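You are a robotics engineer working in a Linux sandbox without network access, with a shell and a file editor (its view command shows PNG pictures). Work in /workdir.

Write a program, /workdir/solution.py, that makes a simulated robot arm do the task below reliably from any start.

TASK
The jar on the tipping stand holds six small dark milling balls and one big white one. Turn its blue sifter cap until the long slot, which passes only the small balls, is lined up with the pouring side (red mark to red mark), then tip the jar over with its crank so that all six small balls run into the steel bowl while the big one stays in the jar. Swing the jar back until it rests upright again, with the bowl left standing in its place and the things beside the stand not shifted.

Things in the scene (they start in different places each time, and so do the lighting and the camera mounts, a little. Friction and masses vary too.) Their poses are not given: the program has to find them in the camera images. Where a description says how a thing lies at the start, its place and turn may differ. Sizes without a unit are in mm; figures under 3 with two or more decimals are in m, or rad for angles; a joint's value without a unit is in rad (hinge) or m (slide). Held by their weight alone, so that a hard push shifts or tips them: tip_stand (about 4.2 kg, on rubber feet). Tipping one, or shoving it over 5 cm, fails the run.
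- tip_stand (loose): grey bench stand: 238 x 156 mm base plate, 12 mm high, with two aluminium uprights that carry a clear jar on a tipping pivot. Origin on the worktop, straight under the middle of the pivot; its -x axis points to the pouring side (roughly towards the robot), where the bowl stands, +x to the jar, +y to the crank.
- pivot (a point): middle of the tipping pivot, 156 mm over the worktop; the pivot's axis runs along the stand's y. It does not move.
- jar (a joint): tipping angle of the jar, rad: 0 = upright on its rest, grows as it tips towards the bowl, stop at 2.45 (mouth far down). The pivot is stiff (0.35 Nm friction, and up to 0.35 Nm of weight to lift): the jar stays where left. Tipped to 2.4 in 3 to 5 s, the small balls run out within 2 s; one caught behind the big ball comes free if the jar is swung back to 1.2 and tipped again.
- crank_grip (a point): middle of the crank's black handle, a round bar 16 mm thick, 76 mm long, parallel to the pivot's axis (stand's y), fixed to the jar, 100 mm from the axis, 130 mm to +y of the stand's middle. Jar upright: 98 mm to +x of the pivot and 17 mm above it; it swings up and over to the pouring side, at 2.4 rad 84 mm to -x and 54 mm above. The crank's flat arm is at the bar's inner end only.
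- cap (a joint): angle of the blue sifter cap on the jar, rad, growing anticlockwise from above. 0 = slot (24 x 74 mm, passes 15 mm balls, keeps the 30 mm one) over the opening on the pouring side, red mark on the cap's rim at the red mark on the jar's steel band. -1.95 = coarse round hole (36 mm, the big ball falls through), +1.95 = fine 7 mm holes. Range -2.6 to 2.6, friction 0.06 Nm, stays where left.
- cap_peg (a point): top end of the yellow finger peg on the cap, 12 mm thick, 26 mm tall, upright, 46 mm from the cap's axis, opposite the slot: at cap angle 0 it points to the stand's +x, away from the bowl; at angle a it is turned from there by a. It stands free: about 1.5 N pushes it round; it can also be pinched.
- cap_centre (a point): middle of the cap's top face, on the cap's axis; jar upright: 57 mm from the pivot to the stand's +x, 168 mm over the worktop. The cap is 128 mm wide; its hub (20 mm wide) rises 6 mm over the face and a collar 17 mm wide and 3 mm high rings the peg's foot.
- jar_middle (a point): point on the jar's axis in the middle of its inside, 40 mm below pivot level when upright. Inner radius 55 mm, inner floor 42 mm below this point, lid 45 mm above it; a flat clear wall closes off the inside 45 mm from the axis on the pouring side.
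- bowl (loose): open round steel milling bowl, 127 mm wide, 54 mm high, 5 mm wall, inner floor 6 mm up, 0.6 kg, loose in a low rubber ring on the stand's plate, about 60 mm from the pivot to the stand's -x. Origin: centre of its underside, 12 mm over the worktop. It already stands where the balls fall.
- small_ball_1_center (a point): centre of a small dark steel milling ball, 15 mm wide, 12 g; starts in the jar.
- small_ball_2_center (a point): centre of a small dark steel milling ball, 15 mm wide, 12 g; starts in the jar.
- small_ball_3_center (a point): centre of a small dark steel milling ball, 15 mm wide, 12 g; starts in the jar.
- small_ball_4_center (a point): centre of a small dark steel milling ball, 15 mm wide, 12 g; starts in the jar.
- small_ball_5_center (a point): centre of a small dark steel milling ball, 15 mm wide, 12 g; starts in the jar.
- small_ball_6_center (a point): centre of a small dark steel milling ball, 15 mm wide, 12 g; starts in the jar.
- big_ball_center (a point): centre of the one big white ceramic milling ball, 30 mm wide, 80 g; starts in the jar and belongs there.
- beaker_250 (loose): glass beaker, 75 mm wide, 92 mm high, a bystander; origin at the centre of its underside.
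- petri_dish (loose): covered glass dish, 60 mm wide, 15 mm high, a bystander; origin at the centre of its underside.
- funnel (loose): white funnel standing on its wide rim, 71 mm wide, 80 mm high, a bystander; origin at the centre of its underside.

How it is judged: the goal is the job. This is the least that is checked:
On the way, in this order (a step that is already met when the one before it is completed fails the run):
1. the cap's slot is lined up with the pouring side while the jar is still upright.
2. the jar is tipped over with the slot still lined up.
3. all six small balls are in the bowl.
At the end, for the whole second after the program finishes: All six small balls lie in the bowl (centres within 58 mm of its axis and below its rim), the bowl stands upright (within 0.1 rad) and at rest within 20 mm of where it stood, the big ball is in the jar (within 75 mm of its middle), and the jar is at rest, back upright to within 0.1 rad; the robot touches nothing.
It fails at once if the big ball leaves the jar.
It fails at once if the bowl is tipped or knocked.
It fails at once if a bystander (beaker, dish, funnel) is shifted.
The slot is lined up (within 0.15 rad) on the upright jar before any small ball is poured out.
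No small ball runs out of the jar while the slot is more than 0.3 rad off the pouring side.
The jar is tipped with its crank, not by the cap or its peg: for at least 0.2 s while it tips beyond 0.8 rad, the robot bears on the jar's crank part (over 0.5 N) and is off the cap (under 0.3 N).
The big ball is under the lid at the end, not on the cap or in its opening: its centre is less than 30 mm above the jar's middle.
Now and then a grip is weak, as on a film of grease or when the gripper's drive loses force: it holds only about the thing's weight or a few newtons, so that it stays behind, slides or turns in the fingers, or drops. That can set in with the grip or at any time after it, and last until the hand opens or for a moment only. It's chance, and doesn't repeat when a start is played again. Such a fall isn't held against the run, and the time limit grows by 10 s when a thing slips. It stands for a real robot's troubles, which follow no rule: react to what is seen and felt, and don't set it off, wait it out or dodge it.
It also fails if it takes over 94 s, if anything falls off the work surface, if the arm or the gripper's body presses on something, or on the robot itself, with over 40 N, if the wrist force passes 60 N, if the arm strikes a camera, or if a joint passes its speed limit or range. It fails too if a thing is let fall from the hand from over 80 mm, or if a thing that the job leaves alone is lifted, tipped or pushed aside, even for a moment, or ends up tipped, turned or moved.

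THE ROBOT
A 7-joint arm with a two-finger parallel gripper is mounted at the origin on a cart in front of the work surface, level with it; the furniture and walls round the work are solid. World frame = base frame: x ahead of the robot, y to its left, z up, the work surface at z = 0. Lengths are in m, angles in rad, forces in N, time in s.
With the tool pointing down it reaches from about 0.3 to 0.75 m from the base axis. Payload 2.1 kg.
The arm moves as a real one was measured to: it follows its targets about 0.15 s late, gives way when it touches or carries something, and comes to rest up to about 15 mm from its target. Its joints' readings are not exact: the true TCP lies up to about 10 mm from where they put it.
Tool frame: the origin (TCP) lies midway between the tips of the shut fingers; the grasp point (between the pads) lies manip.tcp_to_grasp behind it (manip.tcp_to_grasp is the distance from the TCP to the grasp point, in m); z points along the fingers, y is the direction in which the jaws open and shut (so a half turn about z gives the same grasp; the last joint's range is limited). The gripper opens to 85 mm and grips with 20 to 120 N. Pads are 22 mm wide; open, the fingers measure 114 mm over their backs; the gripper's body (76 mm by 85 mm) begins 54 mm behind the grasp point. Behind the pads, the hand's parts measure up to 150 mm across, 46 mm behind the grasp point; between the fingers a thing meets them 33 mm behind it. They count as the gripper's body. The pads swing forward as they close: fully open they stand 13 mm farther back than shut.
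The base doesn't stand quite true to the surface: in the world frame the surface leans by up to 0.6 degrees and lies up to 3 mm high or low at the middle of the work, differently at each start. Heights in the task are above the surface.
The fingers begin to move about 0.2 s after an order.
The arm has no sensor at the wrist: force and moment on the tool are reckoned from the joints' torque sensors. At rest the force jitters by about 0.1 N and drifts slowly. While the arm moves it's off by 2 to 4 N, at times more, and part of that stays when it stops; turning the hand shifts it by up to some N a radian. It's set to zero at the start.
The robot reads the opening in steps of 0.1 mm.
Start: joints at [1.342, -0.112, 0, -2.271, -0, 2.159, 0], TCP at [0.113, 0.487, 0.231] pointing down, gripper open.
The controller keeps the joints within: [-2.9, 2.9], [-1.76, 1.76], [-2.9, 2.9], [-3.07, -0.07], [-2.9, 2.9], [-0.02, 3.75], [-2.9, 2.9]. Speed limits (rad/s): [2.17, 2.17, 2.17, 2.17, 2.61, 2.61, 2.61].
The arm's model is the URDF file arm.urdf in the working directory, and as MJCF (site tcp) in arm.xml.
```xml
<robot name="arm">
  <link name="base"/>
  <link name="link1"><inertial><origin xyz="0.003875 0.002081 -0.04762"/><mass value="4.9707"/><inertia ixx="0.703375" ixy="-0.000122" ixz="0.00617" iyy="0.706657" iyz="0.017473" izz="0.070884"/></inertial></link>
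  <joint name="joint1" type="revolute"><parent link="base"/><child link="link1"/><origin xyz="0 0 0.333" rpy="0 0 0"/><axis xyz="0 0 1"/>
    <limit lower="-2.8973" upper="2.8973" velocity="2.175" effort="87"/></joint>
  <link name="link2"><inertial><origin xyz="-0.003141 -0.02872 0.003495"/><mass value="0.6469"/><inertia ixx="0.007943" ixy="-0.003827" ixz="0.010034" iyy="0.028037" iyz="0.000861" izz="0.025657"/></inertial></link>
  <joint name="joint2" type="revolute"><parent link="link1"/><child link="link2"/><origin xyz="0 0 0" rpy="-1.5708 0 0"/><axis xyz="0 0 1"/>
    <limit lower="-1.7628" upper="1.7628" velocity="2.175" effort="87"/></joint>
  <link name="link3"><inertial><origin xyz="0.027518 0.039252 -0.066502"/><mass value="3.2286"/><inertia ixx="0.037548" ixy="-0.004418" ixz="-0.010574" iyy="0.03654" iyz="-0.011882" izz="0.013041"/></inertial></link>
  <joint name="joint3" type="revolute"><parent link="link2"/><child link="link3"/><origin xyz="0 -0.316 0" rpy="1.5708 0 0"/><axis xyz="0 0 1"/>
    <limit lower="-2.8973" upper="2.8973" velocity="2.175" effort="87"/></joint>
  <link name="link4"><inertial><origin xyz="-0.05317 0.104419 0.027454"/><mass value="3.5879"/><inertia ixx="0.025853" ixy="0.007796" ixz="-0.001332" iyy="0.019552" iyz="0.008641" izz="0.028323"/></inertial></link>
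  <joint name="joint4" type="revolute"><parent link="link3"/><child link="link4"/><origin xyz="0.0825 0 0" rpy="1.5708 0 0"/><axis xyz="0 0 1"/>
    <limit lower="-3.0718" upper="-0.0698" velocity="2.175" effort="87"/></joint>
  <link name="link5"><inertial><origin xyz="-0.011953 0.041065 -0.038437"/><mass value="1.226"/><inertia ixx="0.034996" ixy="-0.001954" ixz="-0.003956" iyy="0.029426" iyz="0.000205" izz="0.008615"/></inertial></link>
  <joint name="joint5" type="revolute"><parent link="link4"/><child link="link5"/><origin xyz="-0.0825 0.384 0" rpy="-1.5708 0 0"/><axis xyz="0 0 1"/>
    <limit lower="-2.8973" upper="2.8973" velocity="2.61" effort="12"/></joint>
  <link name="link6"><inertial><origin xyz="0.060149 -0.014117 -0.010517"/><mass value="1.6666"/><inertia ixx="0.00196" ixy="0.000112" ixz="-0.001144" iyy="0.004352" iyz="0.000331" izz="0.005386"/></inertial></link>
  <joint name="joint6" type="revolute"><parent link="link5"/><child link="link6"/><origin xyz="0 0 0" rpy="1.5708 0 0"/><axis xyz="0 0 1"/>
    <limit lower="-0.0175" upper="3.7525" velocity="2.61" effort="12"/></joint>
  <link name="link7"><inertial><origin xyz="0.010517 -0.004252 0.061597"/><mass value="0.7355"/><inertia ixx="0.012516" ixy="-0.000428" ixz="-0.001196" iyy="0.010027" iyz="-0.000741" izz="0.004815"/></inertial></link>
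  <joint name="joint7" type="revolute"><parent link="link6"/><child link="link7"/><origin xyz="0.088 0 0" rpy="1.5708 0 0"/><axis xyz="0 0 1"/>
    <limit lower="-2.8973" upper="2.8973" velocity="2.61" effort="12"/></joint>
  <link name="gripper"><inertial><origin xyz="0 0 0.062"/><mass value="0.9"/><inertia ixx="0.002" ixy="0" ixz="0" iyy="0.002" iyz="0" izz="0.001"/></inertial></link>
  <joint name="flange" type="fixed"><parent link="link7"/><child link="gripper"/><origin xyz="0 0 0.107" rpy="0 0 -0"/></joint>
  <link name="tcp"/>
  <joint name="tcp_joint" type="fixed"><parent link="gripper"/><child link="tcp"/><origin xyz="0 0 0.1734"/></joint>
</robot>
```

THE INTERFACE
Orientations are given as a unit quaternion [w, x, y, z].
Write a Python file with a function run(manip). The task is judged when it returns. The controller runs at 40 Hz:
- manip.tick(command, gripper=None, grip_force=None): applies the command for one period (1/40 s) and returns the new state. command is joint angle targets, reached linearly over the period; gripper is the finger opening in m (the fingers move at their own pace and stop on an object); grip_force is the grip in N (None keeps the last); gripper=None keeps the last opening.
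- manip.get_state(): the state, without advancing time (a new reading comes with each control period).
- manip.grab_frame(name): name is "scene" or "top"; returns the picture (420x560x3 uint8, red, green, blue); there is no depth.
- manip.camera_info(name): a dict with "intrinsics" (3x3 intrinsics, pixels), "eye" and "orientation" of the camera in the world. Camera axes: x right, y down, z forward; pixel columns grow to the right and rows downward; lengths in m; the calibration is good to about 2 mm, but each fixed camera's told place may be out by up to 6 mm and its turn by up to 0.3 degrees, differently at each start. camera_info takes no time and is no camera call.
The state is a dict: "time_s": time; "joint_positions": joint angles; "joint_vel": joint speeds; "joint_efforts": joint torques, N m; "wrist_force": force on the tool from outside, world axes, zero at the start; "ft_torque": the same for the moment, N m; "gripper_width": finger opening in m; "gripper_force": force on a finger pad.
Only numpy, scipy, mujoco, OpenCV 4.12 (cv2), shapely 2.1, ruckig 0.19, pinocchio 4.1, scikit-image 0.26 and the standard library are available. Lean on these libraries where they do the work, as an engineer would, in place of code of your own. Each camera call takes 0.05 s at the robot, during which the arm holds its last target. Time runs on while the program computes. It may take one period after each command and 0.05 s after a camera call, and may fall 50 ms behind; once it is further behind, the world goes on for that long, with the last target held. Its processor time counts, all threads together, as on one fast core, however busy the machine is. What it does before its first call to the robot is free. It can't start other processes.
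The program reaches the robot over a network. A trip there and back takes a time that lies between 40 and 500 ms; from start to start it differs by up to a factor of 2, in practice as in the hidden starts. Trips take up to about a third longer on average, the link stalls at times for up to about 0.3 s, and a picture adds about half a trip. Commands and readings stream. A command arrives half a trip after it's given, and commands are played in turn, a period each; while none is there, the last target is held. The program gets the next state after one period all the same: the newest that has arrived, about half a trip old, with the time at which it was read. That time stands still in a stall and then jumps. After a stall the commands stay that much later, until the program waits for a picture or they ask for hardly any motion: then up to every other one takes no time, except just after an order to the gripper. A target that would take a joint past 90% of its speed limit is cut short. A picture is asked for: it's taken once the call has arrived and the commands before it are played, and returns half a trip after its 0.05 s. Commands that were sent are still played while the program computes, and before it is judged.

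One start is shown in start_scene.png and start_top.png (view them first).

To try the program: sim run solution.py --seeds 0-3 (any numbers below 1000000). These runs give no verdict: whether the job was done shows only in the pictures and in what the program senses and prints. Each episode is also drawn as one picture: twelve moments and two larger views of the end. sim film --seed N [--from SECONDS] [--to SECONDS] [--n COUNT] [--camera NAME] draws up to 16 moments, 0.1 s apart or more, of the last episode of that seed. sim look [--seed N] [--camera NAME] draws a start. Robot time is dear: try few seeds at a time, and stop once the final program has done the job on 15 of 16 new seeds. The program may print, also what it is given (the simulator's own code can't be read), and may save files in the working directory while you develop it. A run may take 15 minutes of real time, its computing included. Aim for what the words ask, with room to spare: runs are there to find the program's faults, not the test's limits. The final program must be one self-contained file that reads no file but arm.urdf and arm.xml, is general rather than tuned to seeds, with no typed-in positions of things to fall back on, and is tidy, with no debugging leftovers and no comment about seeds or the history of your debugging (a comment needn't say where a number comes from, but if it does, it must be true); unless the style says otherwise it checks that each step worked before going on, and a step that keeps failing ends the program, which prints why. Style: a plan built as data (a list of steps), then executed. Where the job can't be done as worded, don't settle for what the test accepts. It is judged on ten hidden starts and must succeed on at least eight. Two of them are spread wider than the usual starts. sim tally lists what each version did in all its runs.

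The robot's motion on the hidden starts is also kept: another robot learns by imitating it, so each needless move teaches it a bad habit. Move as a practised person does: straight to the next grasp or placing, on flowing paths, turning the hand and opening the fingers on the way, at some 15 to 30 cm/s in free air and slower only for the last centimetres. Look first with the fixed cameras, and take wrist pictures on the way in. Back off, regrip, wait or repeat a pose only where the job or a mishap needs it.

View /workdir/start_scene.png

View /workdir/start_top.png

```bash
cd /workdir; ls -la; cat arm.xml; sim --help; sim run --help; sim look --help; sim film --help; nproc
```

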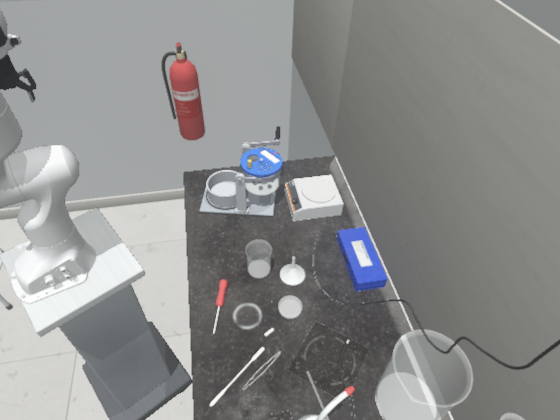

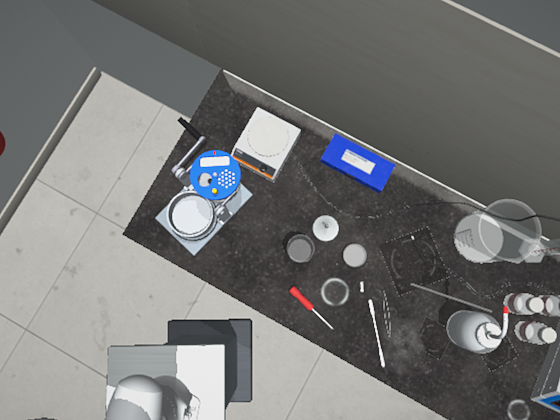

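```text
total 592
drwxr-xr-x  3 agent agent   4096 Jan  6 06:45 .
drwxr-xr-x 23 root  root    4096 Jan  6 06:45 ..
-rw-r--r--  1 agent agent   3563 Jan  1  1970 arm.urdf
-rw-r--r--  1 agent agent   2534 Jan  1  1970 arm.xml
drwxr-xr-x  2 agent agent   4096 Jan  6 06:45 pics
-rw-r--r--  1 agent agent 250333 Jan  1  1970 start_scene.png
-rw-r--r--  1 agent agent 328872 Jan  1  1970 start_top.png
<mujoco model="arm">
  <compiler angle="radian" eulerseq="XYZ"/>
  <worldbody>
    <body name="link1" pos="0 0 0.333" euler="0 0 0">
      <joint name="joint1" axis="0 0 1" range="-2.8973 2.8973" armature="0.178"/>
      <inertial pos="0.003875 0.002081 -0.04762" mass="4.9707" fullinertia="0.703375 0.706657 0.070884 -0.000122 0.00617 0.017473"/>
      <body name="link2" pos="0 0 0" euler="-1.5708 0 0">
        <joint name="joint2" axis="0 0 1" range="-1.7628 1.7628" armature="0.224"/>
        <inertial pos="-0.003141 -0.02872 0.003495" mass="0.6469" fullinertia="0.007943 0.028037 0.025657 -0.003827 0.010034 0.000861"/>
        <body name="link3" pos="0 -0.316 0" euler="1.5708 0 0">
          <joint name="joint3" axis="0 0 1" range="-2.8973 2.8973" armature="0.163"/>
          <inertial pos="0.027518 0.039252 -0.066502" mass="3.2286" fullinertia="0.037548 0.03654 0.013041 -0.004418 -0.010574 -0.011882"/>
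          <body name="link4" pos="0.0825 0 0" euler="1.5708 0 0">
            <joint name="joint4" axis="0 0 1" range="-3.0718 -0.0698" armature="0.0147"/>
            <inertial pos="-0.05317 0.104419 0.027454" mass="3.5879" fullinertia="0.025853 0.019552 0.028323 0.007796 -0.001332 0.008641"/>
            <body name="link5" pos="-0.0825 0.384 0" euler="-1.5708 0 0">
              <joint name="joint5" axis="0 0 1" range="-2.8973 2.8973" armature="0.0793"/>
              <inertial pos="-0.011953 0.041065 -0.038437" mass="1.226" fullinertia="0.034996 0.029426 0.008615 -0.001954 -0.003956 0.000205"/>
              <body name="link6" pos="0 0 0" euler="1.5708 0 0">
                <joint name="joint6" axis="0 0 1" range="-0.0175 3.7525" armature="0.0414"/>
                <inertial pos="0.060149 -0.014117 -0.010517" mass="1.6666" fullinertia="0.00196 0.004352 0.005386 0.000112 -0.001144 0.000331"/>
                <body name="link7" pos="0.088 0 0" euler="1.5708 0 0">
                  <joint name="joint7" axis="0 0 1" range="-2.8973 2.8973" armature="0.0268"/>
                  <inertial pos="0.010517 -0.004252 0.061597" mass="0.7355" fullinertia="0.012516 0.010027 0.004815 -0.000428 -0.001196 -0.000741"/>
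                  <body name="gripper" pos="0 0 0.107" euler="0 0 -0">
                    <inertial pos="0 0 0.062" mass="0.9" diaginertia="0.002 0.002 0.001"/>
                    <site name="tcp" pos="0 0 0.1734"/>
                  </body>
                </body>
              </body>
            </body>
          </body>
        </body>
      </body>
    </body>
  </worldbody>
</mujoco>usage: sim [-h] {run,look,film,tally} ...

positional arguments:
  {run,look,film,tally}

options:
  -h, --help            show this help message and exit
usage: sim run [-h] [--seeds SEEDS] [--film] program

positional arguments:
  program

options:
  -h, --help     show this help message and exit
  --seeds SEEDS
  --film
usage: sim look [-h] [--seed SEED] [--camera CAMERA]

options:
  -h, --help       show this help message and exit
  --seed SEED
  --camera CAMERA
usage: sim film [-h] [--seed SEED] [--from START] [--to STOP] [--n N]
                [--camera CAMERA]

options:
  -h, --help       show this help message and exit
  --seed SEED
  --from START
  --to STOP
  --n N
  --camera CAMERA
4
```

```bash
cd /workdir; mkdir -p data; cat > cap.py <<'E'
import numpy as np, pickle, time, hashlib
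def run(manip):
    print([a for a in dir(manip) if not a.startswith('_')], manip.tcp_to_grasp)
    d={'state':manip.get_state()}
    for n in ('top','scene'):
        d[n]=manip.grab_frame(n); d[n+'_info']=manip.camera_info(n)
        print(manip.get_state()['time_s'])
    d['top2']=manip.grab_frame('top')
    h=hashlib.md5(d['top'].tobytes()).hexdigest()[:6]
    print(h,d['top_info'],d['scene_info'],d['state'])
    pickle.dump(d,open(f'/workdir/data/s_{h}.pkl','wb'))
E
time sim run cap.py --seeds 0-7; ls data pics; sim look --seed 1
```

```text
seed 0: ran (2.68 s)
  peaks (forces smoothed over 0.04 s; joint_speed as a share of its limit): {'wrist_N': 0.04, 'joint_speed': 0.0}
  printed:
    ['IKError', 'camera_info', 'get_state', 'grab_frame', 'tcp_to_grasp', 'tick'] 0.0187
    0.3167
    0.775
    ca50a6 {'intrinsics': array([[514.49186217,   0.        , 275.99369607],
           [  0.        , 514.49186217, 206.94288475],
           [  0.        ,   0.        ,   1.        ]]), 'eye': array([ 0.31161715, -0.31515936,  1.43475352]), 'orientation': array([-0.05705455,  0.70572876, -0.70407248,  0.05453108])} {'intrinsics': array([[407.02217035,   0.        , 276.84711694],
           [  0.        , 407.02217035, 206.91760238],
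           [  0.        ,   0.        ,   1.        ]]), 'eye': array([-0.0030458 , -0.92958403,  0.94487825]), 'orientation': array([-0.35112325,  0.86629471, -0.33459901,  0.11953843])} {'time_s': 0.0, 'joint_positions': array([ 1.34199879e+00, -1.12210227e-01,  3.10094523e-06, -2.27244641e+00,
           -2.67066371e-08,  2.15901827e+00,  2.76144452e-06]), 'joint_vel': array([-0.0020901 , -0.00093634, -0.00199405, -0.00078665,  0.00022921,
            0.00245671,  0.00037191]), 'joint_efforts': array([ -0.04036108, -26.42136845,  -0.16723706,  22.68476921,
             0.57752007,   2.5282491 ,   0.04784091]), 'wrist_force': array([0., 0., 0.]), 'ft_torque': array([-0.00354998, -0.00229626, -0.00533974]), 'gripper_force': 0.0, 'gripper_width': 0.085344}
seed 1: ran (2.55 s)
  peaks (forces smoothed over 0.04 s; joint_speed as a share of its limit): {'wrist_N': 0.03, 'joint_speed': 0.0}
  printed:
    ['IKError', 'camera_info', 'get_state', 'grab_frame', 'tcp_to_grasp', 'tick'] 0.0187
    0.2917
    0.7167
    5c59d5 {'intrinsics': array([[514.49186217,   0.        , 275.99369607],
           [  0.        , 514.49186217, 206.94288475],
           [  0.        ,   0.        ,   1.        ]]), 'eye': array([ 0.32297069, -0.31708231,  1.42892865]), 'orientation': array([ 0.04215462, -0.69904659,  0.71232202, -0.04641339])} {'intrinsics': array([[407.02217035,   0.        , 276.84711694],
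           [  0.        , 407.02217035, 206.91760238],
           [  0.        ,   0.        ,   1.        ]]), 'eye': array([ 0.02083076, -0.90541061,  0.95238303]), 'orientation': array([-0.34811589,  0.86889281, -0.32837204,  0.12654019])} {'time_s': 0.0, 'joint_positions': array([ 1.34200056e+00, -1.12204871e-01,  5.22157422e-07, -2.27244352e+00,
            3.57950765e-07,  2.15902042e+00, -8.93268122e-07]), 'joint_vel': array([-0.00174926, -0.00028148,  0.00235429,  0.00164618,  0.00122036,
            0.00176733,  0.00108403]), 'joint_efforts': array([ -0.22150594, -26.22107456,  -0.36172952,  22.75655801,
             0.58272531,   2.54650669,   0.04851043]), 'wrist_force': array([0., 0., 0.]), 'ft_torque': array([ 0.00526931, -0.01205593,  0.00356687]), 'gripper_force': 0.0, 'gripper_width': 0.085344}
seed 2: ran (2.41 s)
  peaks (forces smoothed over 0.04 s; joint_speed as a share of its limit): {'wrist_N': 0.06, 'joint_speed': 0.0}
  printed:
    ['IKError', 'camera_info', 'get_state', 'grab_frame', 'tcp_to_grasp', 'tick'] 0.0187
    0.2667
    0.6333
    3b6216 {'intrinsics': array([[514.49186217,   0.        , 275.99369607],
           [  0.        , 514.49186217, 206.94288475],
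           [  0.        ,   0.        ,   1.        ]]), 'eye': array([ 0.29485513, -0.33549014,  1.45534708]), 'orientation': array([ 0.059165  , -0.69421991,  0.71553337, -0.05069731])} {'intrinsics': array([[407.02217035,   0.        , 276.84711694],
           [  0.        , 407.02217035, 206.91760238],
           [  0.        ,   0.        ,   1.        ]]), 'eye': array([-0.00955005, -0.93121503,  0.9483652 ]), 'orientation': array([-0.34811835,  0.87041431, -0.32346519,  0.12869662])} {'time_s': 0.0, 'joint_positions': array([ 1.34200284e+00, -1.12209241e-01,  1.84611372e-06, -2.27244784e+00,
           -1.48080393e-06,  2.15902495e+00,  5.80339387e-07]), 'joint_vel': array([ 0.00120841,  0.00051597,  0.00099789, -0.00152463,  0.00071942,
            0.00103817,  0.00028116]), 'joint_efforts': array([ 3.38723744e-03, -2.64653504e+01, -1.23977900e-01,  2.26690820e+01,
            5.78299611e-01,  2.52464640e+00,  4.32487860e-02]), 'wrist_force': array([0., 0., 0.]), 'ft_torque': array([ 0.00132706,  0.00692334, -0.00377071]), 'gripper_force': 0.0, 'gripper_width': 0.085344}
seed 3: ran (2.72 s)
  peaks (forces smoothed over 0.04 s; joint_speed as a share of its limit): {'wrist_N': 0.03, 'joint_speed': 0.0}
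  printed:
    ['IKError', 'camera_info', 'get_state', 'grab_frame', 'tcp_to_grasp', 'tick'] 0.0187
    0.3333
    0.8
    a226f3 {'intrinsics': array([[514.49186217,   0.        , 275.99369607],
           [  0.        , 514.49186217, 206.94288475],
           [  0.        ,   0.        ,   1.        ]]), 'eye': array([ 0.29828145, -0.32998724,  1.44689041]), 'orientation': array([ 0.05554487, -0.70053303,  0.70962785, -0.05095637])} {'intrinsics': array([[407.02217035,   0.        , 276.84711694],
           [  0.        , 407.02217035, 206.91760238],
           [  0.        ,   0.        ,   1.        ]]), 'eye': array([-0.00778609, -0.91568466,  0.94918456]), 'orientation': array([-0.35060857,  0.87609843, -0.3019995 ,  0.13535681])} {'time_s': 0.0, 'joint_positions': array([ 1.34200111e+00, -1.12207915e-01, -1.40211288e-07, -2.27244604e+00,
            2.70971245e-06,  2.15902195e+00,  1.07512422e-06]), 'joint_vel': array([ 5.66840816e-05,  1.08846919e-03, -5.42857283e-04, -9.01582996e-04,
            1.66093101e-04, -1.24692835e-03, -5.64943924e-05]), 'joint_efforts': array([  0.2388191 , -26.41048652,   0.1312321 ,  22.68379596,
             0.58098994,   2.53100749,   0.04784191]), 'wrist_force': array([0., 0., 0.]), 'ft_torque': array([-0.00350695, -0.0048753 , -0.00745518]), 'gripper_force': 0.0, 'gripper_width': 0.085344}
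seed 4: ran (2.48 s)
  peaks (forces smoothed over 0.04 s; joint_speed as a share of its limit): {'wrist_N': 0.03, 'joint_speed': 0.0}
  printed:
    ['IKError', 'camera_info', 'get_state', 'grab_frame', 'tcp_to_grasp', 'tick'] 0.0187
    0.2917
    0.675
    bb4a99 {'intrinsics': array([[514.49186217,   0.        , 275.99369607],
           [  0.        , 514.49186217, 206.94288475],
           [  0.        ,   0.        ,   1.        ]]), 'eye': array([ 0.3217099 , -0.31714244,  1.42817216]), 'orientation': array([ 0.05153472, -0.69357355,  0.71624177, -0.05742497])} {'intrinsics': array([[407.02217035,   0.        , 276.84711694],
           [  0.        , 407.02217035, 206.91760238],
           [  0.        ,   0.        ,   1.        ]]), 'eye': array([ 0.01389117, -0.90041194,  0.97670233]), 'orientation': array([-0.33375265,  0.87450318, -0.32896178,  0.12505003])} {'time_s': 0.0, 'joint_positions': array([ 1.34200084e+00, -1.12204383e-01,  1.10679552e-06, -2.27244020e+00,
            6.85300489e-07,  2.15901941e+00, -3.01626634e-06]), 'joint_vel': array([-0.00062863, -0.00067759, -0.00086997,  0.00077851,  0.00074985,
           -0.00090188,  0.00015233]), 'joint_efforts': array([ -0.1521664 , -26.21270602,  -0.29224785,  22.75855294,
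             0.57910263,   2.55186546,   0.04298039]), 'wrist_force': array([0., 0., 0.]), 'ft_torque': array([ 0.01384737, -0.00994576,  0.0148705 ]), 'gripper_force': 0.0, 'gripper_width': 0.085344}
seed 5: ran (2.74 s)
  peaks (forces smoothed over 0.04 s; joint_speed as a share of its limit): {'wrist_N': 0.04, 'joint_speed': 0.0}
  printed:
    ['IKError', 'camera_info', 'get_state', 'grab_frame', 'tcp_to_grasp', 'tick'] 0.0187
    0.3417
    0.8167
    dff4f0 {'intrinsics': array([[514.49186217,   0.        , 275.99369607],
           [  0.        , 514.49186217, 206.94288475],
           [  0.        ,   0.        ,   1.        ]]), 'eye': array([ 0.28802533, -0.33196454,  1.45325852]), 'orientation': array([ 0.06049909, -0.69749232,  0.71181171, -0.05628868])} {'intrinsics': array([[407.02217035,   0.        , 276.84711694],
           [  0.        , 407.02217035, 206.91760238],
           [  0.        ,   0.        ,   1.        ]]), 'eye': array([ 0.00386598, -0.9047656 ,  0.94100311]), 'orientation': array([-0.35873262,  0.86026362, -0.33754168,  0.13161699])} {'time_s': 0.0, 'joint_positions': array([ 1.34200114e+00, -1.12212074e-01,  5.02606501e-07, -2.27245171e+00,
            1.12871064e-06,  2.15902069e+00, -3.49257955e-06]), 'joint_vel': array([-0.00102576, -0.00193081,  0.00036925, -0.00025013,  0.0005108 ,
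           -0.00259671, -0.0010449 ]), 'joint_efforts': array([ -0.05183298, -26.49871643,  -0.18364367,  22.65286998,
             0.57462201,   2.52125704,   0.04947465]), 'wrist_force': array([0., 0., 0.]), 'ft_torque': array([-0.00117026,  0.00313242,  0.0050213 ]), 'gripper_force': 0.0, 'gripper_width': 0.085344}
seed 6: ran (2.27 s)
  peaks (forces smoothed over 0.04 s; joint_speed as a share of its limit): {'wrist_N': 0.04, 'joint_speed': 0.0}
  printed:
    ['IKError', 'camera_info', 'get_state', 'grab_frame', 'tcp_to_grasp', 'tick'] 0.0187
    0.2333
    0.55
    e1a765 {'intrinsics': array([[514.49186217,   0.        , 275.99369607],
           [  0.        , 514.49186217, 206.94288475],
           [  0.        ,   0.        ,   1.        ]]), 'eye': array([ 0.30591951, -0.34073085,  1.45884971]), 'orientation': array([-0.05236029,  0.71350658, -0.6969746 ,  0.04892011])} {'intrinsics': array([[407.02217035,   0.        , 276.84711694],
           [  0.        , 407.02217035, 206.91760238],
           [  0.        ,   0.        ,   1.        ]]), 'eye': array([ 0.0214593 , -0.89813639,  0.97571079]), 'orientation': array([-0.34433392,  0.86831456, -0.33564386,  0.12168471])} {'time_s': 0.0, 'joint_positions': array([ 1.34199861e+00, -1.12208304e-01,  5.78155279e-07, -2.27244445e+00,
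           -2.23622018e-06,  2.15902233e+00, -4.96559361e-07]), 'joint_vel': array([ 0.00017215, -0.00094237, -0.00058846,  0.00048268,  0.00028062,
           -0.000363  ,  0.00042435]), 'joint_efforts': array([ -0.19771764, -26.28398189,  -0.34286881,  22.73094547,
             0.57487536,   2.54204651,   0.04553337]), 'wrist_force': array([0., 0., 0.]), 'ft_torque': array([0.00609207, 0.00221697, 0.00282554]), 'gripper_force': 0.0, 'gripper_width': 0.085344}
seed 7: ran (2.66 s)
  peaks (forces smoothed over 0.04 s; joint_speed as a share of its limit): {'wrist_N': 0.04, 'joint_speed': 0.0}
  printed:
    ['IKError', 'camera_info', 'get_state', 'grab_frame', 'tcp_to_grasp', 'tick'] 0.0187
    0.3167
    0.7667
    2a5b0c {'intrinsics': array([[514.49186217,   0.        , 275.99369607],
           [  0.        , 514.49186217, 206.94288475],
           [  0.        ,   0.        ,   1.        ]]), 'eye': array([ 0.30578972, -0.32050645,  1.42476032]), 'orientation': array([ 0.04511383, -0.70006891,  0.71028994, -0.05793494])} {'intrinsics': array([[407.02217035,   0.        , 276.84711694],
           [  0.        , 407.02217035, 206.91760238],
           [  0.        ,   0.        ,   1.        ]]), 'eye': array([-0.02154336, -0.9252782 ,  0.93651453]), 'orientation': array([-0.36092847,  0.85652439, -0.34276137,  0.13642309])} {'time_s': 0.0, 'joint_positions': array([ 1.34199935e+00, -1.12209974e-01,  6.99155156e-08, -2.27245254e+00,
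            8.17855343e-07,  2.15902152e+00, -5.19833732e-07]), 'joint_vel': array([ 2.45215331e-06, -3.16196167e-05,  1.55144248e-03, -1.09128984e-03,
            6.97161148e-04,  4.99401193e-04, -5.57428322e-04]), 'joint_efforts': array([  0.08202711, -26.5131373 ,  -0.05024992,  22.65770704,
             0.57589355,   2.51601697,   0.04771643]), 'wrist_force': array([0., 0., 0.]), 'ft_torque': array([-0.00743642,  0.00498006,  0.0134913 ]), 'gripper_force': 0.0, 'gripper_width': 0.085344}
8 run
data:
s_2a5b0c.pkl
s_3b6216.pkl
s_5c59d5.pkl
s_a226f3.pkl
s_bb4a99.pkl
s_ca50a6.pkl
s_dff4f0.pkl
s_e1a765.pkl

pics:
picture: /workdir/pics/look_1.png

real	0m11.766s
user	0m0.017s
sys	0m0.008s
```

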